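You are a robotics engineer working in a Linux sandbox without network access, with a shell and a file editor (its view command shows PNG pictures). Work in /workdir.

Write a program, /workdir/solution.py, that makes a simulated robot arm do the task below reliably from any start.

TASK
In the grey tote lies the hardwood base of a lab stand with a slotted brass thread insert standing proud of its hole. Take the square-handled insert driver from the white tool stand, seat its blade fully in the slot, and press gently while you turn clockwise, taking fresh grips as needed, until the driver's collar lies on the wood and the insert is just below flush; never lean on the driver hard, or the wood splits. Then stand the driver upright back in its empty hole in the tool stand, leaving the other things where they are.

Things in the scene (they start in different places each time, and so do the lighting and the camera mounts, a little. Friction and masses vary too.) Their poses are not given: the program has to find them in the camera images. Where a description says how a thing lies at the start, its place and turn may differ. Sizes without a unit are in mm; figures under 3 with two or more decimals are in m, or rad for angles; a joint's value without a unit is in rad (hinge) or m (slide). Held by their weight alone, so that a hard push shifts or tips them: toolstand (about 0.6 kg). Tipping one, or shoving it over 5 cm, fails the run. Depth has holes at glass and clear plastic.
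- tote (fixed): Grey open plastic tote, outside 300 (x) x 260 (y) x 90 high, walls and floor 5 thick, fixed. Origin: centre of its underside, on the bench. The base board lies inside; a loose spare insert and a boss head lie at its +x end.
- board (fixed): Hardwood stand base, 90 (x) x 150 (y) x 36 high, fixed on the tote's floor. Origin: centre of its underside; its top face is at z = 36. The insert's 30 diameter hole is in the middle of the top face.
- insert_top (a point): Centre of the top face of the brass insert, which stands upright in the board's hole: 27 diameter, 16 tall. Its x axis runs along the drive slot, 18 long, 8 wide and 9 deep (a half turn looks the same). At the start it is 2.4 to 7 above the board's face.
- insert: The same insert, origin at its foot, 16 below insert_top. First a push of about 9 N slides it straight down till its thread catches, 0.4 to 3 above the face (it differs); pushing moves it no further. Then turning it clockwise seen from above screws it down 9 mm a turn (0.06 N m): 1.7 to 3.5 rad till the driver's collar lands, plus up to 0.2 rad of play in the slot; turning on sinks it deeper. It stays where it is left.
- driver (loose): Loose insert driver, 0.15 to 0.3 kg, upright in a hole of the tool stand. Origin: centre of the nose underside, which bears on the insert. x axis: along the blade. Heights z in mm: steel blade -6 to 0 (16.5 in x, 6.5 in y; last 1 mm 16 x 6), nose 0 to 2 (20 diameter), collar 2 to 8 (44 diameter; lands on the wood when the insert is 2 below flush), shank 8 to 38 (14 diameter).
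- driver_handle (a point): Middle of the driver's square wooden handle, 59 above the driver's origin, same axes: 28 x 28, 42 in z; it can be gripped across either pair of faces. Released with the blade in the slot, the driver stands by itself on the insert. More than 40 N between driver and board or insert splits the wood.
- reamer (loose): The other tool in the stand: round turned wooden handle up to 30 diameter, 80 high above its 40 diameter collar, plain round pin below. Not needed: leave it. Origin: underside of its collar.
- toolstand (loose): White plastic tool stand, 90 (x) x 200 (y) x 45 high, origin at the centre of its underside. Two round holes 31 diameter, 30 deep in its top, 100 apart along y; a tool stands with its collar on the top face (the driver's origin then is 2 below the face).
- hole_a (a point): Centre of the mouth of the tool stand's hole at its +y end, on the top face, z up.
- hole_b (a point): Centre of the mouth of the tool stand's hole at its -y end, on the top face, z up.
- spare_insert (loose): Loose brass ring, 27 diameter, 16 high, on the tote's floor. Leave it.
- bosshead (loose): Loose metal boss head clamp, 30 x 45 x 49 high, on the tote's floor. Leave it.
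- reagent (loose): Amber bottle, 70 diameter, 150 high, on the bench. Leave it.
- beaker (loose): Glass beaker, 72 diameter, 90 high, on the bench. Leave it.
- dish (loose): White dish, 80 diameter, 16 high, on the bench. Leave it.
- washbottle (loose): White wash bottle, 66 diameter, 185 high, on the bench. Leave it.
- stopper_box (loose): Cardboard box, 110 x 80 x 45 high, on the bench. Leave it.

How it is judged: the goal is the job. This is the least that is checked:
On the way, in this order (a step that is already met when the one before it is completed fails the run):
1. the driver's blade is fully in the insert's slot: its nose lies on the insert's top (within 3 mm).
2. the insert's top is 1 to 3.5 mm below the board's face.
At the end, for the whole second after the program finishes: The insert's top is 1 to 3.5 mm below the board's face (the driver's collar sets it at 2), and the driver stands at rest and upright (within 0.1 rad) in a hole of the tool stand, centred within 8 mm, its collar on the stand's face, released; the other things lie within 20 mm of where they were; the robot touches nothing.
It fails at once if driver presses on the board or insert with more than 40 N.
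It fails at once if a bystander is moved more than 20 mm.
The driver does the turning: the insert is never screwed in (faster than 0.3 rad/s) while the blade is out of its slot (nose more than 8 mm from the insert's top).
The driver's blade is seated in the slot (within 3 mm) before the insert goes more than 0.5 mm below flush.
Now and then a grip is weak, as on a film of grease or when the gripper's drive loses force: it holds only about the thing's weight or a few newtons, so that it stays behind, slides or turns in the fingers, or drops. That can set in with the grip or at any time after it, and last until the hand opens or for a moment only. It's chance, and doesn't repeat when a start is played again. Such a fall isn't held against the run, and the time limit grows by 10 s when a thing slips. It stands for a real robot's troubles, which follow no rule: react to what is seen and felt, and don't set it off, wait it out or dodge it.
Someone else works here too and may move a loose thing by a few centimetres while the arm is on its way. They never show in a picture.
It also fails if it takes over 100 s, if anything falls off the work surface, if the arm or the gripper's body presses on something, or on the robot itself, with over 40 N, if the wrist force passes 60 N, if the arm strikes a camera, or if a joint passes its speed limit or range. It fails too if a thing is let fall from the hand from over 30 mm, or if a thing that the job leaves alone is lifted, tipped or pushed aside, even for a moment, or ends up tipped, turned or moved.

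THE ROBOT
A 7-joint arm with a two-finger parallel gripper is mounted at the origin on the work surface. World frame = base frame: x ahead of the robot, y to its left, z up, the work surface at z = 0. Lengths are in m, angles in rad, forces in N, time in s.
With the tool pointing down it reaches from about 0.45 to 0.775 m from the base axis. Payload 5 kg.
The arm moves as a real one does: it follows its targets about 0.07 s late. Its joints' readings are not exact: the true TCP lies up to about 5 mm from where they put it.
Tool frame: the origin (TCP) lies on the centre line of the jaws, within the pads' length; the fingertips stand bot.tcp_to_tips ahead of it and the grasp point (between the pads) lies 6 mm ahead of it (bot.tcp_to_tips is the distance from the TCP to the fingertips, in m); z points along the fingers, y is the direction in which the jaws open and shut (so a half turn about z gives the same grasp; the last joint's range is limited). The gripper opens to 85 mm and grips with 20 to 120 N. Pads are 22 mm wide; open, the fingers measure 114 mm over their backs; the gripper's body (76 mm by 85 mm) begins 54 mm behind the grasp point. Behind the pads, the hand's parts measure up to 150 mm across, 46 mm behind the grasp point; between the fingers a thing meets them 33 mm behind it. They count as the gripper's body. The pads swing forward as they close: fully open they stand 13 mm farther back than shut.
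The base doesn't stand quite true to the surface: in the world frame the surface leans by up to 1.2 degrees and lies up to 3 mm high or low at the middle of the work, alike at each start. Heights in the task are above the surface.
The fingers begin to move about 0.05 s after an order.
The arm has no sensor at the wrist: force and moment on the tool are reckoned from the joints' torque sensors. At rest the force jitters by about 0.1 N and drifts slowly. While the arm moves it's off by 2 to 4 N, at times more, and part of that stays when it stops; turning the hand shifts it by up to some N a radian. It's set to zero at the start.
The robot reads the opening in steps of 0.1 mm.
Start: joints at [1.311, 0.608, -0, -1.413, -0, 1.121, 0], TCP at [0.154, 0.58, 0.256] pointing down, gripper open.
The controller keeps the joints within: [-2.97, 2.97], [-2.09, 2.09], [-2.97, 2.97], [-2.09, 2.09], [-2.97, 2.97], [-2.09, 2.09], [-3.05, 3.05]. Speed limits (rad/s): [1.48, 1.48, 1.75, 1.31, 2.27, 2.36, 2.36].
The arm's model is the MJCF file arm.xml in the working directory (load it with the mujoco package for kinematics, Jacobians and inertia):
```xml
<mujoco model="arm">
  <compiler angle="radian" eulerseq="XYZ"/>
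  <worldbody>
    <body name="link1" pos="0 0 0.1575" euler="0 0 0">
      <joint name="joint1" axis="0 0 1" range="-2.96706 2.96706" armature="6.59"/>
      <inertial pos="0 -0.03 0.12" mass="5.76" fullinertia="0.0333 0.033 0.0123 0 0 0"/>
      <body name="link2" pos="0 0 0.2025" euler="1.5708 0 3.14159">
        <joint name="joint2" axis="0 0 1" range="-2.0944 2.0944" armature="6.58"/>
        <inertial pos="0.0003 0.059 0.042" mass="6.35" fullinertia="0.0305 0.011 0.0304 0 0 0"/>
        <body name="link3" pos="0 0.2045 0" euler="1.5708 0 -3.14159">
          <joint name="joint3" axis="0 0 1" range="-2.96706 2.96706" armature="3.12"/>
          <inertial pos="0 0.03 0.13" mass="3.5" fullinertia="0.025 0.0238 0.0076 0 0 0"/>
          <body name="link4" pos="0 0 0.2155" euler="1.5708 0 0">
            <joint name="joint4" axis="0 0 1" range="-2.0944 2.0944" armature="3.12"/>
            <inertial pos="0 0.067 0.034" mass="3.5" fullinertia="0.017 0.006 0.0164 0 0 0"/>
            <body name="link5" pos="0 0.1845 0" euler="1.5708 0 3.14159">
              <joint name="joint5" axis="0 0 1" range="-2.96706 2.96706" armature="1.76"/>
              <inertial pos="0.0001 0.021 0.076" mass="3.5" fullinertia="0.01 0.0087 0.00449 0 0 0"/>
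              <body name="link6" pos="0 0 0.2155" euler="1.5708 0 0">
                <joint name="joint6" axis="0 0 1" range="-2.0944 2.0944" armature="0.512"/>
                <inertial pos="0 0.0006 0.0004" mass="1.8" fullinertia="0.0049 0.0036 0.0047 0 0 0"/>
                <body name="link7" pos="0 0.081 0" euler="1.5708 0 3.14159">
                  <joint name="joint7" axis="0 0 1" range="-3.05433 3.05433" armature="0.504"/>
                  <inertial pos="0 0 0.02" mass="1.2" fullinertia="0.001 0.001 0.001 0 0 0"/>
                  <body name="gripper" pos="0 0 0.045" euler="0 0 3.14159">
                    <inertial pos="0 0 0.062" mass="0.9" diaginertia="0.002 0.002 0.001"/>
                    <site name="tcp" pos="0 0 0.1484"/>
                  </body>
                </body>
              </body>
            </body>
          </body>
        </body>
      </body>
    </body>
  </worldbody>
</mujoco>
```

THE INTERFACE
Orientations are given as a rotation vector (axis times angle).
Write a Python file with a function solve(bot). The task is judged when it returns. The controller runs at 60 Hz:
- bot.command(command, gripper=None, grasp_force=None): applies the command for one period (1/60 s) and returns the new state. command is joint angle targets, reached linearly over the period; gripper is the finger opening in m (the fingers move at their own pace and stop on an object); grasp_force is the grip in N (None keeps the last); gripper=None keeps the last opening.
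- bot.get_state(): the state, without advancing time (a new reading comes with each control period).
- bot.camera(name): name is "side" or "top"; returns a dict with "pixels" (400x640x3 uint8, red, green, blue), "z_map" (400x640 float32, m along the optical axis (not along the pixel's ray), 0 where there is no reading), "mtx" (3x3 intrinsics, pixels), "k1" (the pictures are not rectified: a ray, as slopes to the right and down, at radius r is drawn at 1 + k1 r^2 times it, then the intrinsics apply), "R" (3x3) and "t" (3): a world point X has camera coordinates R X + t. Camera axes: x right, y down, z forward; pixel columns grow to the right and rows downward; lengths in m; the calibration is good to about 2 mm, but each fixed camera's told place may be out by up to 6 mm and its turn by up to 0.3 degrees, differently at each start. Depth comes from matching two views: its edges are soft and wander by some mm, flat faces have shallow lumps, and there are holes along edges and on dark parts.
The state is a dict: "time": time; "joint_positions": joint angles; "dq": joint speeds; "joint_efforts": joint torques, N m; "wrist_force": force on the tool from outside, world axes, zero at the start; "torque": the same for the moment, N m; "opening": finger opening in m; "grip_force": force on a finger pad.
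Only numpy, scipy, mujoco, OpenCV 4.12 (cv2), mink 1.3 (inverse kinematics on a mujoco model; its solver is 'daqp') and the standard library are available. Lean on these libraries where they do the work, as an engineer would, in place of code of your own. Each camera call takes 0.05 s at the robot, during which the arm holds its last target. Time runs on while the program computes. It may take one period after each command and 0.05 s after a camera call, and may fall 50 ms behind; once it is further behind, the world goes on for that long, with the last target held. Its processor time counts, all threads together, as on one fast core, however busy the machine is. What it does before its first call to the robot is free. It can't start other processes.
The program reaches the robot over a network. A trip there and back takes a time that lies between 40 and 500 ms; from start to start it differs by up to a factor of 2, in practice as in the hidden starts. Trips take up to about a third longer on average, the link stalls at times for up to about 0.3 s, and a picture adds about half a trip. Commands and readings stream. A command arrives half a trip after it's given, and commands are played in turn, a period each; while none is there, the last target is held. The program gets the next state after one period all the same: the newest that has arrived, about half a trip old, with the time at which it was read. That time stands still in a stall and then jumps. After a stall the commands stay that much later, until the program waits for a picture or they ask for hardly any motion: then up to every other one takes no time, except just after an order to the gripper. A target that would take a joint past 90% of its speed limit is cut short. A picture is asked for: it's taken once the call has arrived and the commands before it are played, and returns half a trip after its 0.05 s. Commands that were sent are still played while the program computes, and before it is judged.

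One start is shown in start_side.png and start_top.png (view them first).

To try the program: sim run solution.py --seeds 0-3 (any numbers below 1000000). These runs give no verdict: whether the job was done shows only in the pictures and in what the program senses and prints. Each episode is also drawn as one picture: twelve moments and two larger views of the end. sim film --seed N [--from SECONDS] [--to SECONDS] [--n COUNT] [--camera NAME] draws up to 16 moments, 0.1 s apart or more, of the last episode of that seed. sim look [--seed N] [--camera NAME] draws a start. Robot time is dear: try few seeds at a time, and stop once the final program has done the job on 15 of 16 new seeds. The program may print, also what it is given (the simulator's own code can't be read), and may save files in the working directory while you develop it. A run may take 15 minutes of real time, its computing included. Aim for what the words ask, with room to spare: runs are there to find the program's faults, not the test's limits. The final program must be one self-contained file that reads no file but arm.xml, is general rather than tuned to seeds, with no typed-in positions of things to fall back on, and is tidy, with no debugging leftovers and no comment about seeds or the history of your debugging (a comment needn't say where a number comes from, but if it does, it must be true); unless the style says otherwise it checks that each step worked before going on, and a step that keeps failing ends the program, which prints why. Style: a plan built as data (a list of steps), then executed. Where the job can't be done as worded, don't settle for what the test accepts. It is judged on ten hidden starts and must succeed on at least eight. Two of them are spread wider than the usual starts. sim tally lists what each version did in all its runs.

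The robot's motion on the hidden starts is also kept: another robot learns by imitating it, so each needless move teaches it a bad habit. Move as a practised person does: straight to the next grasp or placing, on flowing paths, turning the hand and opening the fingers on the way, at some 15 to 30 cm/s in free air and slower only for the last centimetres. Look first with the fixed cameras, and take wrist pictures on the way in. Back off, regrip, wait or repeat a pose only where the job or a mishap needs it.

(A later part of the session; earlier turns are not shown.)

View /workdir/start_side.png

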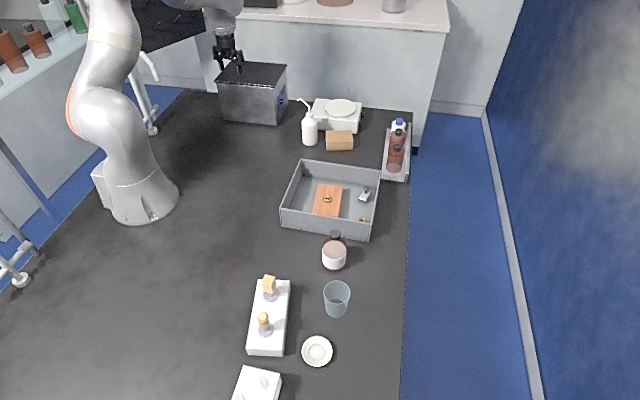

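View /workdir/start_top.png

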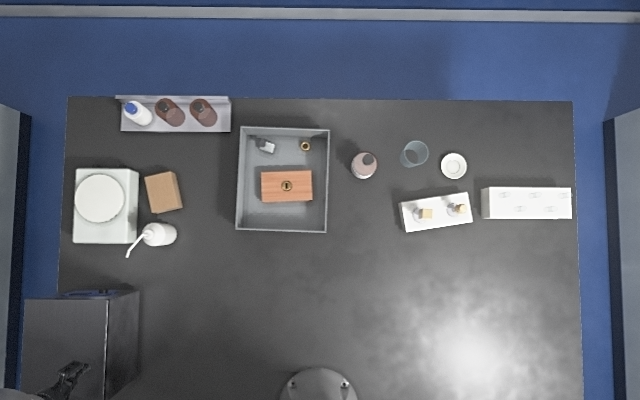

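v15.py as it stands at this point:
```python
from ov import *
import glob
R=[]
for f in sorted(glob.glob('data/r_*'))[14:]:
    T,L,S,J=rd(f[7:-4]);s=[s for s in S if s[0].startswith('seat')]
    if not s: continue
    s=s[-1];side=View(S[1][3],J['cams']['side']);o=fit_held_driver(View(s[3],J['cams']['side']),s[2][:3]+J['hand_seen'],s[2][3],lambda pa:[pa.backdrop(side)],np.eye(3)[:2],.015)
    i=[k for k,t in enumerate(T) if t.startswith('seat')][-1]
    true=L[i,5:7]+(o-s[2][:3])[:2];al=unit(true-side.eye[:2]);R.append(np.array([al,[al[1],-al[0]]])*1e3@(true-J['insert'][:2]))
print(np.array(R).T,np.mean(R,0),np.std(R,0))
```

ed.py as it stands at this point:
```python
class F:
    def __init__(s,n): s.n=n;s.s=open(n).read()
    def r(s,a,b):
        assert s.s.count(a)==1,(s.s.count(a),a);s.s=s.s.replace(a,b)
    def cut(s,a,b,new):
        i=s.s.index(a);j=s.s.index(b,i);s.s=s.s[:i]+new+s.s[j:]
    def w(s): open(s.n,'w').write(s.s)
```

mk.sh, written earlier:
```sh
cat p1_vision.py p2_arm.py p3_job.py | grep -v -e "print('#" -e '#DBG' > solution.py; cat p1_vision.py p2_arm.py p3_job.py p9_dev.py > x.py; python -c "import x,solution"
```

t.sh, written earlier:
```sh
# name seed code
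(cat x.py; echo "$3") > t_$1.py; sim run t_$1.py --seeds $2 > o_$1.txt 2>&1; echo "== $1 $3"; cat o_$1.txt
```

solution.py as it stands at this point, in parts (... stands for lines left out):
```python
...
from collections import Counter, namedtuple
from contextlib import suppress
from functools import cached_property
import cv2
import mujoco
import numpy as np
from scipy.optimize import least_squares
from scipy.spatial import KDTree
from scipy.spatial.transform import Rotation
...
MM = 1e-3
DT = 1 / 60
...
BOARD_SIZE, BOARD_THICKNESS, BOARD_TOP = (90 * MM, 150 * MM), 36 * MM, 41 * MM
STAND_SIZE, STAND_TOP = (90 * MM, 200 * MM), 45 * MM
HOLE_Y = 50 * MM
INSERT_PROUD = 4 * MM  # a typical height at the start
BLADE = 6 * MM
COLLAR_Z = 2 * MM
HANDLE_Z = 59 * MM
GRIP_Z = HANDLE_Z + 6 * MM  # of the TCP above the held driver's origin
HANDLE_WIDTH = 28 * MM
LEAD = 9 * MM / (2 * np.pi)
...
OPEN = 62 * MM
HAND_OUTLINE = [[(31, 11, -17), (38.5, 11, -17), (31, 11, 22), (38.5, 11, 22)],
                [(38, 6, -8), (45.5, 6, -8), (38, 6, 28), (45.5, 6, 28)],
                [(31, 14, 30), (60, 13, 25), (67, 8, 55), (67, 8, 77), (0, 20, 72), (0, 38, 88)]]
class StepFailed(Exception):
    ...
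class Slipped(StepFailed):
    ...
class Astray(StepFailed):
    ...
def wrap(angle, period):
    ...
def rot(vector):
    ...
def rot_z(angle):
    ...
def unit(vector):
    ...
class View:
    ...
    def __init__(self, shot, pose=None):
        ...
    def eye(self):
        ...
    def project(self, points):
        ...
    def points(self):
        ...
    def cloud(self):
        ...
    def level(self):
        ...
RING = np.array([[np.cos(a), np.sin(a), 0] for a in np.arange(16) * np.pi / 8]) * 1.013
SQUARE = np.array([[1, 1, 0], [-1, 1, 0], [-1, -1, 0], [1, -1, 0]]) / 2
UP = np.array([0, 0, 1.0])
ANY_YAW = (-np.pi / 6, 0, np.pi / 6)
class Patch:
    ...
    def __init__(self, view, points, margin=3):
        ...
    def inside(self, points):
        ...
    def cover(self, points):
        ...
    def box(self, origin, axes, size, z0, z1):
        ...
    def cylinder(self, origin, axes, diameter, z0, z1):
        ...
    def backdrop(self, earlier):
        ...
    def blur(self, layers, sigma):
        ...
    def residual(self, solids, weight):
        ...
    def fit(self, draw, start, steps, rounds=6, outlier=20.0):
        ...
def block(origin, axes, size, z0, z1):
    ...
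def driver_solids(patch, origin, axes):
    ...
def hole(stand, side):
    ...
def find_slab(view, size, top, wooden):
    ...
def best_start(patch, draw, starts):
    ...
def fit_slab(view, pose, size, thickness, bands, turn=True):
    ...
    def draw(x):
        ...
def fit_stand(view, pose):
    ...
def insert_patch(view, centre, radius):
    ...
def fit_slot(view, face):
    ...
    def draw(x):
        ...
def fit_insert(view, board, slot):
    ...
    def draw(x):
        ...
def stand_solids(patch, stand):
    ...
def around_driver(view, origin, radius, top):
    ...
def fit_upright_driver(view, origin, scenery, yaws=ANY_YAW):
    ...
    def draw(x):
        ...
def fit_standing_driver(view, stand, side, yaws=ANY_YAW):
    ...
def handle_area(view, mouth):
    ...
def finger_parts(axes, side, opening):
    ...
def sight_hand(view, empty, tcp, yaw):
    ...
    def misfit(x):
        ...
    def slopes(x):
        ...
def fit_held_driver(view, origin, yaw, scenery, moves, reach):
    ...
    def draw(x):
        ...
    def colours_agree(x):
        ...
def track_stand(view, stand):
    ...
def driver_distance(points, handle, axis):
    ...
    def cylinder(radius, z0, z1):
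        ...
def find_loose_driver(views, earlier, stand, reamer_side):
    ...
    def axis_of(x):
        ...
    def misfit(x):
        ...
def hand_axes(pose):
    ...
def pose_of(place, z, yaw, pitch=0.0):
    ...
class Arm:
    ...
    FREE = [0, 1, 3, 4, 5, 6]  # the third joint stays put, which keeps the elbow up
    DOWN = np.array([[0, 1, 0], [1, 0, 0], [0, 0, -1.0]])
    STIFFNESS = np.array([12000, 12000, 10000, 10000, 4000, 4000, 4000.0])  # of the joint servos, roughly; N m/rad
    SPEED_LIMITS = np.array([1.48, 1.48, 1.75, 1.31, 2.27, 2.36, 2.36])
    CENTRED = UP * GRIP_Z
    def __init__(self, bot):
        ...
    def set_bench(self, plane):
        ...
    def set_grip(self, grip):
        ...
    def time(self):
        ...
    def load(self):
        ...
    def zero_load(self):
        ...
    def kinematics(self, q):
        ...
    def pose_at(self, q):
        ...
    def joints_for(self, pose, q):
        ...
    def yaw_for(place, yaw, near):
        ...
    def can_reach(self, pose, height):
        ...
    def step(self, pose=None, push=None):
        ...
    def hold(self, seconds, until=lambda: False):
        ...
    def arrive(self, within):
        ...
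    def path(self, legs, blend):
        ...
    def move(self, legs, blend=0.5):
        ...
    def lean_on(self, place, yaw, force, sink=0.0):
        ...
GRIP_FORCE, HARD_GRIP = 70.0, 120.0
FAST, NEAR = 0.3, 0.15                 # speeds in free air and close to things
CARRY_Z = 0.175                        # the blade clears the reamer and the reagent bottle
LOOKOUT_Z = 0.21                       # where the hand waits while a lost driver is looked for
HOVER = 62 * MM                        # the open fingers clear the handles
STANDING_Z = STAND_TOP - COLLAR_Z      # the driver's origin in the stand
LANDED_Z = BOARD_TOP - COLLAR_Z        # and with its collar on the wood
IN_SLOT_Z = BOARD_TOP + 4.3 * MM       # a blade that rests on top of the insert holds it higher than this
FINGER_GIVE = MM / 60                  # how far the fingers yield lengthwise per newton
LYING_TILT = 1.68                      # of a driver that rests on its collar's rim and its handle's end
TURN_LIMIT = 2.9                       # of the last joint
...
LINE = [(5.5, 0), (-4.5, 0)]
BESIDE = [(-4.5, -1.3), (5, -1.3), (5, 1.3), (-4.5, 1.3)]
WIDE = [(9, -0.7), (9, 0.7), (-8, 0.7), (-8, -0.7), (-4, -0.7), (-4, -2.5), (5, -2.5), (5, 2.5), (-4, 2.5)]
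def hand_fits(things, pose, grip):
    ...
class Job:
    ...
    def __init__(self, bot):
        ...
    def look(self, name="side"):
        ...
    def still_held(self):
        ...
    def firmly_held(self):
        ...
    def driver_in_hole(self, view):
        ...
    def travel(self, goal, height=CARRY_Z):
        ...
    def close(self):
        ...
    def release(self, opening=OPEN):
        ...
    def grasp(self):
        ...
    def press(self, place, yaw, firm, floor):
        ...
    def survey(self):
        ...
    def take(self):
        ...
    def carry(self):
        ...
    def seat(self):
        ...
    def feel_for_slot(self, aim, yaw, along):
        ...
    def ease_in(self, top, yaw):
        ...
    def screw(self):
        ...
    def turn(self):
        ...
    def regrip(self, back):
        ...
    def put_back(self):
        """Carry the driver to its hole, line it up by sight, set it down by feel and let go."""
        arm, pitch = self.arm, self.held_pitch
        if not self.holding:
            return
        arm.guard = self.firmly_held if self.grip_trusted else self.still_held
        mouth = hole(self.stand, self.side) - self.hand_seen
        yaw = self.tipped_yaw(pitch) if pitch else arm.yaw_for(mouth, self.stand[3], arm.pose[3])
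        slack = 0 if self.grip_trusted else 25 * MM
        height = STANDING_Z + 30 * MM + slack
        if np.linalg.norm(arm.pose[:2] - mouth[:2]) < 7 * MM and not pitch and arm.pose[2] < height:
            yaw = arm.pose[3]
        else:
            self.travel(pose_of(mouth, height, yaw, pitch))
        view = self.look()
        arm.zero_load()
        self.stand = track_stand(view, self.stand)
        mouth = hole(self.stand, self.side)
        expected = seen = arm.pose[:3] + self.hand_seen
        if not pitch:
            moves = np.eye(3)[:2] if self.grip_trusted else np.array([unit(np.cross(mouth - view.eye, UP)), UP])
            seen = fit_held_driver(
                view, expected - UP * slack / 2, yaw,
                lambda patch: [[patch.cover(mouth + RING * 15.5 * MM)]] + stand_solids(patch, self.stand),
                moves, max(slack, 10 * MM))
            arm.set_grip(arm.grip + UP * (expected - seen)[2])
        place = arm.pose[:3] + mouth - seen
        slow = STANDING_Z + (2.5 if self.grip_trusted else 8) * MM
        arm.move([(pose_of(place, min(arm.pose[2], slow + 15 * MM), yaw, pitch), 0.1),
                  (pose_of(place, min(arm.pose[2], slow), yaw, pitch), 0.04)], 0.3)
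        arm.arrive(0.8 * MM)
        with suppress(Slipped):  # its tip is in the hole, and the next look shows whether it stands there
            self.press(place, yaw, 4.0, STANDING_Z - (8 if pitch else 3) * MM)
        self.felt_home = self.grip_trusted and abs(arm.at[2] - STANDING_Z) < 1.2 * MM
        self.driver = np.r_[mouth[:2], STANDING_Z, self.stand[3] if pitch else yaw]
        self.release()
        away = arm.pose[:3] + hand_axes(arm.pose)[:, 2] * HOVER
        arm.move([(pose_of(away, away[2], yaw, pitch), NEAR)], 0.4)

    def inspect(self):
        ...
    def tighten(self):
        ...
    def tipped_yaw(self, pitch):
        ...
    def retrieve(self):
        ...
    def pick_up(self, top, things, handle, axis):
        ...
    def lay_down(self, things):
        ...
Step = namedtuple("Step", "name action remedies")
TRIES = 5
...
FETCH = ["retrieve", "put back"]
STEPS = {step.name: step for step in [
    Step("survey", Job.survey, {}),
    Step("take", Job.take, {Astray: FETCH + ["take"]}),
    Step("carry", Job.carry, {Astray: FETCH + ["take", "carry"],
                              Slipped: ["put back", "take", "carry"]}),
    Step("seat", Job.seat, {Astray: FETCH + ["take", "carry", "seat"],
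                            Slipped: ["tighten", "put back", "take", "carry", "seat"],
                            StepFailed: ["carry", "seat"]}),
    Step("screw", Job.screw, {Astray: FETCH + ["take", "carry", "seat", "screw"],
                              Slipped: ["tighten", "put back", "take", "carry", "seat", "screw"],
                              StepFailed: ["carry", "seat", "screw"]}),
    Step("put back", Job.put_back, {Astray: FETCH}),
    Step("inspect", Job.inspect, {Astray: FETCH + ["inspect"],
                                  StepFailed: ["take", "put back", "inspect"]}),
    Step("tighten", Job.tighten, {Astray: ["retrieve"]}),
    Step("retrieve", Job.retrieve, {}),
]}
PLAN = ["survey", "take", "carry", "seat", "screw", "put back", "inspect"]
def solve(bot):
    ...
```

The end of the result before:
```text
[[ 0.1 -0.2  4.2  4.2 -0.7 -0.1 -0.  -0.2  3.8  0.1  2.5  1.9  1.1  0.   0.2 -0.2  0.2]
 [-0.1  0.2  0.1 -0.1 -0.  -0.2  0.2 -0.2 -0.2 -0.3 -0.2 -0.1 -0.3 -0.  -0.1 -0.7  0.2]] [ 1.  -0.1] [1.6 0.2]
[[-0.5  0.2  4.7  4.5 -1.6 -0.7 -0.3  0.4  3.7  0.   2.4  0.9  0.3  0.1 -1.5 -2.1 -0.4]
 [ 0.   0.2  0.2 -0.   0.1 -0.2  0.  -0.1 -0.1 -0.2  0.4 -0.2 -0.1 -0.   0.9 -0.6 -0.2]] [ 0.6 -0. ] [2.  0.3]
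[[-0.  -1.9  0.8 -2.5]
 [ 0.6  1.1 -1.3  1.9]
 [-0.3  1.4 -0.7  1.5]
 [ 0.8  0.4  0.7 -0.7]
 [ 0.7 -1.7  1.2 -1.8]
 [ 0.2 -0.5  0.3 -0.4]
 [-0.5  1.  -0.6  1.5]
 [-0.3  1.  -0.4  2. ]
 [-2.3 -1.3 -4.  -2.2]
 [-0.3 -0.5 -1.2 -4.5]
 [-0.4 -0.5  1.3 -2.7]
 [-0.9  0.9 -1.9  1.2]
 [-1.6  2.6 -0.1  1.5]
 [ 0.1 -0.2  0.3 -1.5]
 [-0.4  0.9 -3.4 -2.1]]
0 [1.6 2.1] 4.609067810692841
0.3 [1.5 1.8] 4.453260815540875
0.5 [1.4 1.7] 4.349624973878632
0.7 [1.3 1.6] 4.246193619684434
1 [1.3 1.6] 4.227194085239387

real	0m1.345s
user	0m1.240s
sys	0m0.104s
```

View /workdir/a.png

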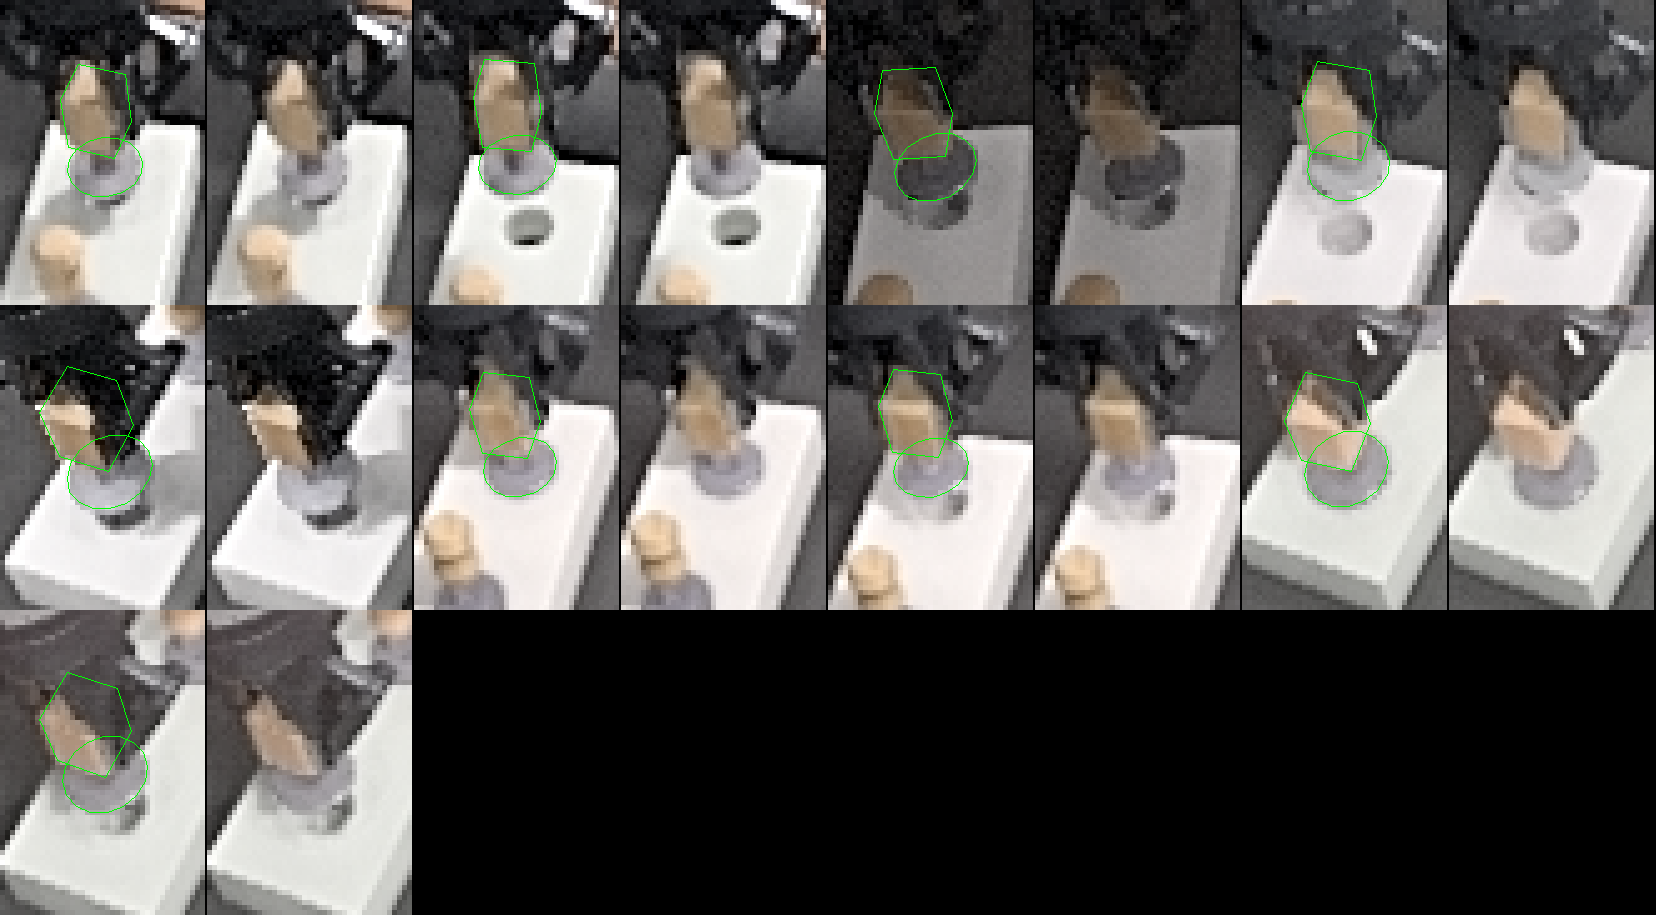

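```bash
cd /workdir; export OMP_NUM_THREADS=1 OPENBLAS_NUM_THREADS=1; for t in 20 35; do sed -i -E "s/(31 \* MM), [0-9]+ \* MM/\1, $t * MM/" p1_vision.py; sh mk.sh; python v15.py; done;  sed -i -E "s/(31 \* MM), [0-9]+ \* MM/\1, 50 * MM/" p1_vision.py
python - <<'E'
from ed import F
j=F('p3_job.py')
j.r("expected - UP * slack / 2, yaw","expected, yaw");j.r("max(slack, 10 * MM)","slack + 10 * MM")
j.r("4.3 * MM  ","3.6 * MM  ");j.r("else 8) * MM\n","else 10) * MM\n")
j.w()
E
sh mk.sh; sh t.sh g 13 "IN_SLOT_Z=.05"; sed -n '/--- the arm/,$p' solution.py
```

```text
[[-0.8 -2.4  4.6  4.5 -1.7 -1.4 -0.4 -0.2  3.7 -0.2  2.2 -1.3 -0.1  0.2 -2.  -2.2 -0.7]
 [-0.3 -0.5 -0.3  0.6 -0.3 -0.8  0.1 -0.2 -0.3 -0.1  0.4 -0.1 -0.  -0.   0.7 -0.7 -0.5]] [ 0.1 -0.1] [2.2 0.4]
[[-0.8 -0.3  4.4  4.4 -1.7 -0.8 -0.3 -0.3  3.8  0.3  2.1  0.8  0.1  0.2 -1.9 -2.2 -1.6]
 [-0.2 -0.1 -0.2  0.1 -0.2 -0.5  0.1 -0.  -0.2 -0.   0.2 -0.1 -0.1 -0.   0.7 -0.7 -1.9]] [ 0.4 -0.2] [2.1 0.5]
== g IN_SLOT_Z=.05
seed 13: ran (34.55 s, 0.3 s of it while the program computed)
  peaks (forces smoothed over 0.04 s; joint_speed as a share of its limit): {'wrist_N': 17.45, 'joint_speed': 0.59}
  printed:
    #ins [ 0.9 -1.2]
    #take moved [-0.  -0.   0.   3.2] hand [-3.9  3.9  0. ]
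    #seat corr [-0.   0.6] yaw -0.40
    #rest 6.9
    #seated 6.9 along/across [-0.1 -0.1] t 13.4833
    #depth 2.91
    #screwed 0.00 z 6.8 [ 0.   0.7 65. ]
    15.1 s, screw: the insert does not go down as the driver turns
    #seat corr [-0.2  0.3] yaw -0.40
    #rest 6.8
    #seated 0.9 along/across [3.9 0.1] t 21.3917
    #depth 2.41
    #screwed 2.30 z -2.2 [ 0.  -1.6 65. ]
    #put moved [ 0.1  0.1  0.  -1.8] corr [0.8 0.7 0. ]
    #down at 43.3
    #final [ 1.1 -1.5 -2. ]
    Done: the collar landed on the wood, and the driver stands in its hole.
    data/r_20018452.pkl
seed 13 drawn, picture: /workdir/pics/film_45_13.png
1 run
# ---------------------------------------------------------------- the arm

def hand_axes(pose):
    return rot_z(pose[3]) @ rot([pose[4], 0, 0])


def pose_of(place, z, yaw, pitch=0.0):
    return np.array([place[0], place[1], z, yaw, pitch])


class Arm:
    """Streams poses (x, y, z, yaw, pitch) in the bench's frame.

    The place is that of the driver's origin when it is held; `grip` leads from there to the TCP.
    The jaws shut along the yaw, and the pitch tips the hand about that direction from straight down.
    """

    FREE = [0, 1, 3, 4, 5, 6]  # the third joint stays put, which keeps the elbow up
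    DOWN = np.array([[0, 1, 0], [1, 0, 0], [0, 0, -1.0]])
    STIFFNESS = np.array([12000, 12000, 10000, 10000, 4000, 4000, 4000.0])  # of the joint servos, roughly; N m/rad
    SPEED_LIMITS = np.array([1.48, 1.48, 1.75, 1.31, 2.27, 2.36, 2.36])
    CENTRED = UP * GRIP_Z

    def __init__(self, bot):
        self.model = mujoco.MjModel.from_xml_path("arm.xml")
        self.data = mujoco.MjData(self.model)
        self.bot, self.state = bot, bot.get_state()
        self.q = np.array(self.state["joint_positions"])
        self.opening, self.squeeze, self.guard = None, None, None
        self.grip, self.push, self.give, self.tare = self.CENTRED, 0.0, 0.0, np.zeros(3)
        self.set_bench(np.zeros(3))

    def set_bench(self, plane):
        self.slope, self.shift = rot([plane[1], -plane[0], 0]), UP * plane[2]
        self.set_grip(self.grip)

    def set_grip(self, grip):
        self.grip = np.array(grip)
        self.pose, self.at = self.pose_at(self.q), self.pose_at(self.state["joint_positions"])

    @property
    def time(self):
        return self.state["time"]

    @property
    def load(self):
        return self.state["wrist_force"] - self.tare

    def zero_load(self):
        self.tare = np.array(self.state["wrist_force"])

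    def kinematics(self, q):
        """Place of the driver's origin, axes of the hand and their Jacobian, in the bench's frame."""
        self.data.qpos[:] = q
        mujoco.mj_kinematics(self.model, self.data)
        mujoco.mj_comPos(self.model, self.data)
        axes = self.data.site_xmat[0].reshape(3, 3) @ self.DOWN
        place = self.data.site_xpos[0] - axes @ self.grip
        jacobian = np.zeros((2, 3, 7))
        mujoco.mj_jac(self.model, self.data, *jacobian, place, self.model.site_bodyid[0])
        return (place - self.shift) @ self.slope, self.slope.T @ axes, (self.slope.T @ jacobian).reshape(6, 7)

    def pose_at(self, q):
        place, axes, _ = self.kinematics(q)
        about = q[0] - q[6] - np.pi / 2
        yaw = about + wrap(np.arctan2(axes[1, 0], axes[0, 0]) - about, 2 * np.pi)
        return np.r_[place, yaw, np.arctan2(axes[2, 1], axes[2, 2])]

    def joints_for(self, pose, q):
        """Joint angles near q for a pose, the Jacobian there and how far the pose is missed."""
        q, goal_axes = q.copy(), hand_axes(pose)
        for _ in range(3):
            place, axes, jacobian = self.kinematics(q)
            error = np.r_[pose[:3] - place, Rotation.from_matrix(goal_axes @ axes.T).as_rotvec()]
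            j = jacobian[:, self.FREE]
            q[self.FREE] += np.linalg.solve(j.T @ j + 1e-5 * np.eye(6), j.T @ error)
            q = np.clip(q, *(self.model.jnt_range + [0.015, -0.015]).T)
        return q, jacobian, np.linalg.norm(error)

    @staticmethod
    def yaw_for(place, yaw, near):
        """Of the yaws half a turn apart that the wrist can take at this place, the one closest to near."""
        straight = np.arctan2(place[1], place[0]) - np.pi / 2
        options = straight + wrap(yaw - straight, np.pi) + np.pi * np.array([-1, 0, 1])
        return min(options[abs(options - straight) < 2.95], key=lambda option: abs(option - near))

    def can_reach(self, pose, height):
        """Whether the hand can tip over at this height and then go down to the pose, its wrist well bent."""
        bearing = np.arctan2(pose[1], pose[0])
        q = np.array([bearing, 0.6, 0, -1.5, 0, 1.05, np.clip(bearing - pose[3] - np.pi / 2, -3, 3)])
        way = [pose_of(pose, height, pose[3], pitch) for pitch in np.linspace(0, pose[4], 5)] + [pose]
        for goal in way:
            q, _, missed = self.joints_for(goal, self.joints_for(goal, q)[0])
            if missed > MM or q[5] < 0.3 or q[3] > -0.5:
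                return False
        return True

    def step(self, pose=None, push=None):
        """One period. The joints aim past the pose by as much as they yield to a downward push."""
        if pose is not None:
            self.pose = np.array(pose, float)
        if push is not None:
            self.push += np.clip(push - self.push, -1.5, 1.5)
        self.q, jacobian, _ = self.joints_for(self.pose, self.q)
        self.give = jacobian[2] ** 2 @ (1 / self.STIFFNESS)
        self.state = self.bot.command(self.q - jacobian[2] * self.push / self.STIFFNESS, self.opening, self.squeeze)
        self.opening = self.squeeze = None
        self.at = self.pose_at(self.state["joint_positions"])
        if self.guard:
            self.guard()

    def hold(self, seconds, until=lambda: False):
        for _ in range(round(seconds / DT)):
            if until():
                return True
            self.step()
        return False

    def arrive(self, within):
        self.hold(1.5, lambda: np.linalg.norm(self.at[:3] - self.pose[:3]) < within)

    def path(self, legs, blend):
        """Poses along straight legs (pose, speed), with corners and ends rounded over blend seconds."""
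        poses, times = [self.pose], [0.0]
        for pose, speed in legs:
            change = pose - poses[-1]
            times.append(times[-1] + max(np.linalg.norm(change[:3]) / speed, *abs(change[3:]) / [1.3, 0.6], 1e-4))
            poses.append(pose)
        window = np.hanning(round(blend / DT) + 2)[1:-1]
        clock = np.arange(1 - len(window), np.ceil(times[-1] / DT) + len(window)) * DT
        return np.array([np.convolve(np.interp(clock, times, column), window / window.sum(), "valid")
                         for column in np.array(poses).T]).T

    def move(self, legs, blend=0.5):
        """Follow the legs within the joints' speeds; if the guard raises an alarm, brake and pass it on."""
        path = self.path(legs, blend)
        index, pace, alarm = 0.0, 1.0, None
        while index < len(path) - 1 and pace > 0:
            index, q = index + pace, self.q
            try:
                self.step([np.interp(index, np.arange(len(path)), column) for column in path.T], 0.0)
            except StepFailed as why:
                alarm, self.guard = why, None
            share = (abs(self.q - q) / DT / self.SPEED_LIMITS).max()
            pace = pace - 0.06 if alarm else min(1, pace * 0.7 / (share + 1e-9))
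        if alarm:
            raise alarm

    def lean_on(self, place, yaw, force, sink=0.0):
        """One period of pressing down with about this force, or of creeping down while nothing resists.

        The aim stays close to where the hand was last known to be, which bounds the force whatever the delay.
        """
        aside = place[:2] - self.at[:2]
        aside *= min(1, 1.3 * MM / (np.linalg.norm(aside) + 1e-9))
        borne = self.push + np.clip(np.clip(self.load[2], 0, force) - self.push, -0.7, 0.7)
        self.step(pose_of(self.at[:2] + aside, self.at[2] - sink - (force - borne) * self.give, yaw, self.pose[4]), borne)


# ---------------------------------------------------------------- the job

GRIP_FORCE, HARD_GRIP = 70.0, 120.0
FAST, NEAR = 0.3, 0.15                 # speeds in free air and close to things
CARRY_Z = 0.175                        # the blade clears the reamer and the reagent bottle
LOOKOUT_Z = 0.21                       # where the hand waits while a lost driver is looked for
HOVER = 62 * MM                        # the open fingers clear the handles
STANDING_Z = STAND_TOP - COLLAR_Z      # the driver's origin in the stand
LANDED_Z = BOARD_TOP - COLLAR_Z        # and with its collar on the wood
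IN_SLOT_Z = BOARD_TOP + 3.6 * MM       # a blade that rests on top of the insert holds it higher than this
FINGER_GIVE = MM / 60                  # how far the fingers yield lengthwise per newton
LYING_TILT = 1.68                      # of a driver that rests on its collar's rim and its handle's end
TURN_LIMIT = 2.9                       # of the last joint

# Corners of the searches for the slot, in mm along and across the side camera's line of sight.
LINE = [(5.5, 0), (-4.5, 0)]
BESIDE = [(-4.5, -1.3), (5, -1.3), (5, 1.3), (-4.5, 1.3)]
WIDE = [(9, -0.7), (9, 0.7), (-8, 0.7), (-8, -0.7), (-4, -0.7), (-4, -2.5), (5, -2.5), (5, 2.5), (-4, 2.5)]


def hand_fits(things, pose, grip):
    """Whether the half open hand and the wrist keep clear of these points."""
    x, y, z = ((things - pose[:3]) @ hand_axes(pose) - grip).T / MM
    hit = [(abs(x) < wide) & (abs(y) < deep) & (z > start)
           for wide, deep, start in ((39, 13, -18), (72, 24, 18), (50, 50, 50), (80, 80, 140))]
    return np.any(hit, 0).sum() < 3


class Job:
    """What is known of the scene, and the steps that the plan is made of."""

    def __init__(self, bot):
        self.bot, self.arm = bot, Arm(bot)
        self.first = {}                # the pictures of the undisturbed scene
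        self.stand = self.side = self.driver = self.insert = self.slot = None
        self.hand_seen = np.zeros(3)   # where the side camera sees the hand, less where the joints put it
        self.blade = 0.0               # angle from the jaws to the blade
        self.held_pitch = 0.0          # the hand's pitch at which the driver in it is upright
        self.holding = False
        self.grip_trusted = False      # whether the driver's height in the hand is known
        self.slot_below = IN_SLOT_Z
        self.searches = [LINE + BESIDE] * 2
        self.screwed = 0.0             # angle through which the driver has followed the thread
        self.engaged = None            # its last pose that is known to be on the thread
        self.landed = False
        self.felt_home = False         # whether it went down into its hole as far as it came out
        self.weak_readings = 0

    # -------- sensing

    def look(self, name="side"):
        self.arm.arrive(1.5 * MM)
        return View(self.bot.camera(name), (self.first[name].R, self.first[name].t))

    def still_held(self):
        if self.arm.state["opening"] < 22 * MM:
            self.holding = False
            raise Astray("the driver has left the fingers")

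    def firmly_held(self):
        self.still_held()
        state = self.arm.state
        weak = state["grip_force"] < 0.75 * GRIP_FORCE or state["opening"] > HANDLE_WIDTH + 1.5 * MM
        self.weak_readings = self.weak_readings + 1 if weak else 0
        if self.weak_readings > 1:
            self.arm.squeeze = HARD_GRIP
            raise Slipped("the grip has gone weak")

    def driver_in_hole(self, view):
        """Update the stand's and the driver's poses from a side view; False if the driver is not in its hole."""
        self.stand = track_stand(view, self.stand)
        seen, _ = fit_standing_driver(view, self.stand, self.side)
        top = np.linalg.norm(view.cloud - (seen[:3] + UP * 80 * MM), axis=-1) < 12 * MM
        if top.sum() < 20 or np.linalg.norm(seen[:2] - hole(self.stand, self.side)[:2]) > 7 * MM:
            return False
        self.driver = np.r_[seen[:3], self.driver[3] + wrap(seen[3] - self.driver[3], np.pi / 2)]
        return True

    # -------- moves

    def travel(self, goal, height=CARRY_Z):
        """Up, round the robot's base at this height, and down to the goal, in one sweep."""
        start = self.arm.pose
        length = np.linalg.norm(goal[:2] - start[:2])
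        if length < 30 * MM and abs(goal[4]) + abs(start[4]) < 0.1:
            self.arm.move([(pose_of(start, max(start[2], goal[2]), *start[3:]), 0.1), (goal, NEAR)], 0.35)
            return
        legs = [(pose_of(start, max(start[2], height - 30 * MM), *start[3:]), 0.2)]
        if abs(start[4]) > 0.1:
            legs.append((pose_of(start, height, start[3]), NEAR))
        ramp = min(50 * MM / (length + MM), 0.4)
        inner = min(np.hypot(*start[:2]), np.hypot(*goal[:2]), 0.46 + np.hypot(*self.arm.grip[:2]))
        for share in np.linspace(ramp, 1 - ramp, 12):
            pose = start + (goal - start) * share
            legs.append((pose_of(pose * max(1, inner / np.hypot(*pose[:2])), height, pose[3]), FAST))
        if abs(goal[4]) > 0.1:
            legs.append((pose_of(goal, height, goal[3]), FAST))
        self.arm.move(legs + [(pose_of(goal, max(goal[2], height - 30 * MM), *goal[3:]), FAST), (goal, 0.18)])

    def close(self):
        """Shut the fingers softly on the handle, tighten them, and check the grip."""
        arm = self.arm
        arm.squeeze = 20.0
        for opening in np.arange(arm.state["opening"], 20 * MM, -0.08 * DT):
            arm.opening = opening
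            arm.step()
        arm.opening = 0.0
        for force in np.linspace(20, GRIP_FORCE, 6):
            arm.squeeze = force
            arm.step()
        arm.hold(1.2, lambda: arm.state["grip_force"] > 0.85 * GRIP_FORCE)
        self.weak_readings = 0
        return arm.state["grip_force"] > 0.85 * GRIP_FORCE and abs(arm.state["opening"] - HANDLE_WIDTH) < 1.5 * MM

    def release(self, opening=OPEN):
        arm = self.arm
        arm.guard, arm.opening, self.holding = None, opening, False
        while arm.push:
            arm.step(push=0.0)
        if not arm.hold(2.0, lambda: arm.state["opening"] > min(opening - 2 * MM, 42 * MM)):
            raise StepFailed("the fingers do not open")
< truncated lines 309-414 >
... @ heading > 1.3 * MM and arm.load[:2] @ heading < -6:
                    walls += 1
                    goal = arm.at[:2].copy()
                    break
            if leg == 1 and walls == 2 and top < BOARD_TOP + 6 * MM:
                return  # hemmed in on both sides: the blade is in the slot already
        del self.searches[:1]
        self.blade = np.pi / 2 - self.blade  # the square handle does not show which way the blade lies
        raise StepFailed("the blade does not find the slot")

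    def ease_in(self, top, yaw):
        """Wiggle the blade, whose tip has entered the slot, wherever it catches, and push it home."""
        arm, entry = self.arm, self.arm.at[:2]
        for t in np.arange(0, 5, DT):
            caught = np.clip((arm.load[2] - 1.5) / 5, 0, 1)
            wiggle = caught * min(1 + 0.4 * t, 2.2)
            arm.lean_on(entry + wiggle * MM * np.array([np.cos(4.5 * t), np.sin(4.5 * t)]),
                        yaw + wiggle * 0.06 * np.sin(7 * t), 20 - 11 * caught)
            if arm.at[2] < top - 2.5 * MM:
                self.press(arm.at, arm.at[3], 12.0, top - 8.5 * MM)
                if arm.at[2] < top - 4.5 * MM:
                    return
        raise StepFailed("the blade sticks in the mouth of the slot")

    def screw(self):
        """Turn, taking a fresh grip when the wrist runs out or the grip gives, until the collar lands."""
        arm, self.landed = self.arm, False
        for _ in range(6):
            self.engaged = arm.at.copy()
            try:
                on_thread = self.turn()
            except Slipped:
                self.regrip(0.0)
            else:
                if not on_thread:
                    raise Slipped("the hand sinks faster than the thread")
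                if not self.landed:
                    self.regrip(np.pi / 2)
            if self.landed:
                break
        if not self.landed or self.screwed < 1.0 or arm.at[2] > LANDED_Z + 3.5 * MM:
            self.slot_below = min(self.slot_below, arm.at[2] + self.screwed * LEAD - 2 * MM)
            raise StepFailed("the insert does not go down as the driver turns")

    def turn(self):
        """Turn clockwise until the collar lands or the wrist runs out; False if the hand sinks too fast.

        The driver's height above the thread's helix rises while the play is taken up, is level while the
        driver follows the insert, and rises again once the collar lies on the wood.
        """
        arm, yaw, rate = self.arm, self.arm.pose[3], 0.0
        trail, level, before, offset = [], None, self.screwed, arm.grip[1]
        for _ in range(round(20 / DT)):
            at = arm.at
            trail.append([*(at[:3] + hand_axes(at) @ arm.grip)[:2], at[3], at[2] + arm.load[2] * FINGER_GIVE - LEAD * at[3]])
            log = np.array(trail)
            tcp, yaws, above = log[:, :2], log[:, 2], log[:, 3]
            now, then = above[-6:].mean(), above[yaws > at[3] + 0.2][-12:]
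            if len(then) and abs(now - then.mean()) < 0.08 * MM:
                level, self.engaged = min(now, then.mean()), at.copy()
                self.slot = at[3] + self.blade + 0.05
                self.screwed = before + yaws[0] - at[3] - (level - above[0]) / LEAD
            if level is not None and now < level - 0.5 * MM:
                return False
            if level is None:
                self.landed = now > above[:6].mean() + 0.55 * MM
            else:
                self.landed = now > level + (0.17 if self.screwed > 1.2 else 0.55) * MM
            wanted = 0.0 if self.landed or arm.q[6] > TURN_LIMIT else 0.9 if self.screwed < 1.0 else 0.6
            rate += np.clip(wanted - rate, -6 * DT, 2.5 * DT)
            if rate <= 0 and abs(at[3] - yaw) < 0.03:
                return True
            yaw = max(yaw - rate * DT, at[3] - 0.25)
            arm.lean_on(at, yaw, 8.0, LEAD * min(at[3] - yaw, 0.15))
            # The driver sits off centre along the pads by the radius of the circle that the hand is led round.
            pads = np.c_[-np.sin(yaws), np.cos(yaws)]
            pads -= pads.mean(0)
            arm.set_grip([0, ((pads * tcp).sum() + 0.5 * offset) / ((pads ** 2).sum() + 0.5), arm.grip[2]])
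        raise StepFailed("the driver does not turn")

    def regrip(self, back):
        """Leave the driver standing in the slot, turn the hand back by this angle and grip again."""
        arm = self.arm
        arm.guard = None
        arm.hold(1.0, lambda: abs(arm.at[3] - arm.pose[3]) < 0.02)
        # A handle that has lagged behind the hand pries the jaws apart.
        lag = max(0, np.arcsin(min(arm.state["opening"] / HANDLE_WIDTH / np.sqrt(2), 1)) - np.pi / 4)
        place, yaw = arm.at if back else self.engaged, arm.at[3] + lag
        further = max(0, self.engaged[3] - yaw - 0.05)
        self.screwed += further
        self.release(54 * MM if back else 42 * MM)
        arm.set_grip(arm.CENTRED)
        arm.move([(pose_of(place, self.engaged[2] - further * LEAD, yaw + back), 0.03)], 0.3)
        arm.hold(1.0, lambda: abs(arm.at[3] - arm.pose[3]) < 0.1)
        self.blade = (self.blade + back) % np.pi
        self.grasp()

    def put_back(self):
        """Carry the driver to its hole, line it up by sight, set it down by feel and let go."""
        arm, pitch = self.arm, self.held_pitch
        if not self.holding:
            return
        arm.guard = self.firmly_held if self.grip_trusted else self.still_held
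        mouth = hole(self.stand, self.side) - self.hand_seen
        yaw = self.tipped_yaw(pitch) if pitch else arm.yaw_for(mouth, self.stand[3], arm.pose[3])
        slack = 0 if self.grip_trusted else 25 * MM
        height = STANDING_Z + 30 * MM + slack
        if np.linalg.norm(arm.pose[:2] - mouth[:2]) < 7 * MM and not pitch and arm.pose[2] < height:
            yaw = arm.pose[3]
        else:
            self.travel(pose_of(mouth, height, yaw, pitch))
        view = self.look()
        arm.zero_load()
        self.stand = track_stand(view, self.stand)
        mouth = hole(self.stand, self.side)
        expected = seen = arm.pose[:3] + self.hand_seen
        if not pitch:
            moves = np.eye(3)[:2] if self.grip_trusted else np.array([unit(np.cross(mouth - view.eye, UP)), UP])
            seen = fit_held_driver(
                view, expected, yaw,
                lambda patch: [[patch.cover(mouth + RING * 15.5 * MM)]] + stand_solids(patch, self.stand),
                moves, slack + 10 * MM)
            arm.set_grip(arm.grip + UP * (expected - seen)[2])
        place = arm.pose[:3] + mouth - seen
        slow = STANDING_Z + (2.5 if self.grip_trusted else 10) * MM
        arm.move([(pose_of(place, min(arm.pose[2], slow + 15 * MM), yaw, pitch), 0.1),
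                  (pose_of(place, min(arm.pose[2], slow), yaw, pitch), 0.04)], 0.3)
        arm.arrive(0.8 * MM)
        with suppress(Slipped):  # its tip is in the hole, and the next look shows whether it stands there
            self.press(place, yaw, 4.0, STANDING_Z - (8 if pitch else 3) * MM)
        self.felt_home = self.grip_trusted and abs(arm.at[2] - STANDING_Z) < 1.2 * MM
        self.driver = np.r_[mouth[:2], STANDING_Z, self.stand[3] if pitch else yaw]
        self.release()
        away = arm.pose[:3] + hand_axes(arm.pose)[:, 2] * HOVER
        arm.move([(pose_of(away, away[2], yaw, pitch), NEAR)], 0.4)

    def inspect(self):
        """See that the driver stands in its hole, with its nose clear of the rim."""
        if not self.driver_in_hole(self.look()):
            raise Astray("the driver does not stand in its hole")
        if not self.felt_home and np.linalg.norm(self.driver[:2] - hole(self.stand, self.side)[:2]) > 4.5 * MM:
            raise StepFailed("the driver's nose may rest on the rim of its hole")

    # -------- after a mishap

    def tighten(self):
        """Let the insert bear a driver that is slipping, and grip it afresh between barely opened fingers."""
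        arm = self.arm
        arm.guard = self.still_held
        with suppress(Slipped):
            self.press(arm.pose, arm.pose[3], 4.0, IN_SLOT_Z)
        self.release(34 * MM)
        self.grasp()

    def tipped_yaw(self, pitch):
        """A yaw at which the hand, tipped so far, can set the driver in its hole; None if there is none."""
        mouth = hole(self.stand, self.side)
        things = self.first["top"].cloud[::2, ::2].reshape(-1, 3)
        things = things[(things[:, 2] < 0.19) & (np.linalg.norm(things[:, :2] - self.stand[:2], axis=1) > 0.1)]
        things = np.vstack([things] + [hole(self.stand, -self.side) + RING * 20 * MM + UP * z for z in (0.05, 0.07, 0.09)])
        for yaw in sorted(np.arange(-5.0, 1.8, 0.25), key=lambda yaw: abs(yaw - self.arm.pose[3])):
            pose = pose_of(mouth, STANDING_Z, yaw, pitch)
            if hand_fits(things, pose, self.arm.grip) and self.arm.can_reach(pose, CARRY_Z):
                return yaw
        return None

    def retrieve(self):
        """Find a driver that has got away and, unless it stands in its hole, pick it up."""
        arm = self.arm
        self.release()
        arm.set_grip(arm.CENTRED)
        if np.linalg.norm(arm.pose[:2] - self.stand[:2]) < 0.2 and self.driver_in_hole(self.look()):
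            return
        if arm.pose[2] < LOOKOUT_Z - MM:
            bearing = np.arctan2(arm.pose[1], arm.pose[0])
            bearing += 0.75 if bearing < -0.1 else -0.75
            lookout = 0.55 * np.array([np.cos(bearing), np.sin(bearing)])
            self.travel(pose_of(lookout, LOOKOUT_Z, arm.yaw_for(lookout, arm.pose[3], arm.pose[3])), LOOKOUT_Z)
        top, side = views = [self.look(name) for name in self.first]
        with suppress(StepFailed):  # the arm may hide the stand
            if self.driver_in_hole(side):
                return
        handle, axis = find_loose_driver(views, self.first.values(), self.stand, -self.side)
        things = np.vstack([view.cloud[::2, ::2].reshape(-1, 3) for view in views])
        things = things[(things[:, 2] > 14 * MM) & (things[:, 2] < 0.19)]
        things = things[np.minimum(*driver_distance(things, handle, axis)) > 12 * MM]
        self.pick_up(top, things, handle, axis)
        if self.held_pitch and self.tipped_yaw(self.held_pitch) is None:
            self.lay_down(things)
            raise Astray("the driver needs another grip to be stood up")

    def pick_up(self, top, things, handle, axis):
        """Grip the handle with the hand tipped as far along the driver as the room and the reach allow."""
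        arm, origin = self.arm, handle - axis * HANDLE_Z
        tilt, heading = np.arccos(axis[2]), np.arctan2(axis[1], axis[0])
        if tilt < 0.25:
            tilt, axis = 0.0, UP
            seen, _ = fit_upright_driver(top, handle - UP * HANDLE_Z, lambda patch: [patch.backdrop(self.first["top"])])
            origin = seen[:3]
            options = [(seen[3] + k * np.pi / 2, 0.0, 1) for k in range(-4, 3)]
        else:
            pitches = [tilt] * int(tilt < 0.9) + [pitch for pitch in (0.85, 0.65, 0.4, 0.0, -0.3) if pitch < tilt]
            options = [(heading + sign * np.pi / 2 + k * 2 * np.pi, pitch, sign)
                       for pitch in pitches for sign in (1, -1) for k in (-1, 0, 1)]
        for yaw, pitch, sign in sorted(options, key=lambda option: (-option[1], abs(option[0] - arm.pose[3]))):
            pose = pose_of(origin - self.hand_seen, origin[2], yaw, sign * pitch)
            axes = hand_axes(pose)
            # On a lying handle the pads grip high, which keeps the fingertips off the ground.
            arm.set_grip((axis * HANDLE_Z + UP * 10 * MM * (tilt > 1)) @ axes + UP * 6 * MM)
            before = pose + np.r_[axes[:, 2] * 55 * MM, 0, 0]
            if hand_fits(things - self.hand_seen, pose, arm.grip) and all(arm.can_reach(p, CARRY_Z) for p in (before, pose)):
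                break
        else:
            raise StepFailed("the driver lies where the hand cannot get at it")
        arm.opening = 50 * MM
        self.travel(before)
        arm.move([(pose, 0.08)], 0.35)
        self.grasp()
        arm.guard, self.held_pitch = self.still_held, sign * (pitch - tilt)
        self.searches = [LINE, LINE, BESIDE, BESIDE]  # the blade may now lie either way

    def lay_down(self, things):
        """Lay the driver on the most open part of the bench, across the arm's reach."""
        arm = self.arm
        spots = np.array([[r * np.cos(a), r * np.sin(a)] for r in (0.47, 0.52, 0.57) for a in np.arange(-1.0, 0.3, 0.05)])
        spot = spots[KDTree(things[:, :2]).query(spots, 4)[0][:, -1].argmax()]
        lying = np.sign(self.held_pitch) * (abs(self.held_pitch) - LYING_TILT)
        pose = pose_of(spot, 32 * MM, arm.yaw_for(spot, np.arctan2(spot[1], spot[0]), arm.pose[3]), lying)
        pose[:2] -= (hand_axes(pose) @ arm.grip)[:2]
        self.travel(pose)
        arm.arrive(0.3 * MM)
        arm.zero_load()
        self.press(pose, pose[3], 4.0, 10 * MM)


# ---------------------------------------------------------------- the plan

Step = namedtuple("Step", "name action remedies")
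TRIES = 5

# A step's remedies name, for each kind of failure, the steps that are done in its place.
FETCH = ["retrieve", "put back"]
STEPS = {step.name: step for step in [
    Step("survey", Job.survey, {}),
    Step("take", Job.take, {Astray: FETCH + ["take"]}),
    Step("carry", Job.carry, {Astray: FETCH + ["take", "carry"],
                              Slipped: ["put back", "take", "carry"]}),
    Step("seat", Job.seat, {Astray: FETCH + ["take", "carry", "seat"],
                            Slipped: ["tighten", "put back", "take", "carry", "seat"],
                            StepFailed: ["carry", "seat"]}),
    Step("screw", Job.screw, {Astray: FETCH + ["take", "carry", "seat", "screw"],
                              Slipped: ["tighten", "put back", "take", "carry", "seat", "screw"],
                              StepFailed: ["carry", "seat", "screw"]}),
    Step("put back", Job.put_back, {Astray: FETCH}),
    Step("inspect", Job.inspect, {Astray: FETCH + ["inspect"],
                                  StepFailed: ["take", "put back", "inspect"]}),
    Step("tighten", Job.tighten, {Astray: ["retrieve"]}),
    Step("retrieve", Job.retrieve, {}),
]}
PLAN = ["survey", "take", "carry", "seat", "screw", "put back", "inspect"]


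def solve(bot):
    job, todo, failures = Job(bot), list(PLAN), Counter()
    while todo:
        step = STEPS[todo.pop(0)]
        try:
            step.action(job)
        except StepFailed as why:
            failures[step.name] += 1
            print(f"{job.arm.time:.1f} s, {step.name}: {why}")
            if failures[step.name] == TRIES:
                print(f"Giving up: the step '{step.name}' has failed {TRIES} times.")
                return
            job.grip_trusted &= type(why) is StepFailed
            todo = step.remedies.get(type(why), [step.name]) + todo
    print("Done: the collar landed on the wood, and the driver stands in its hole.")
```

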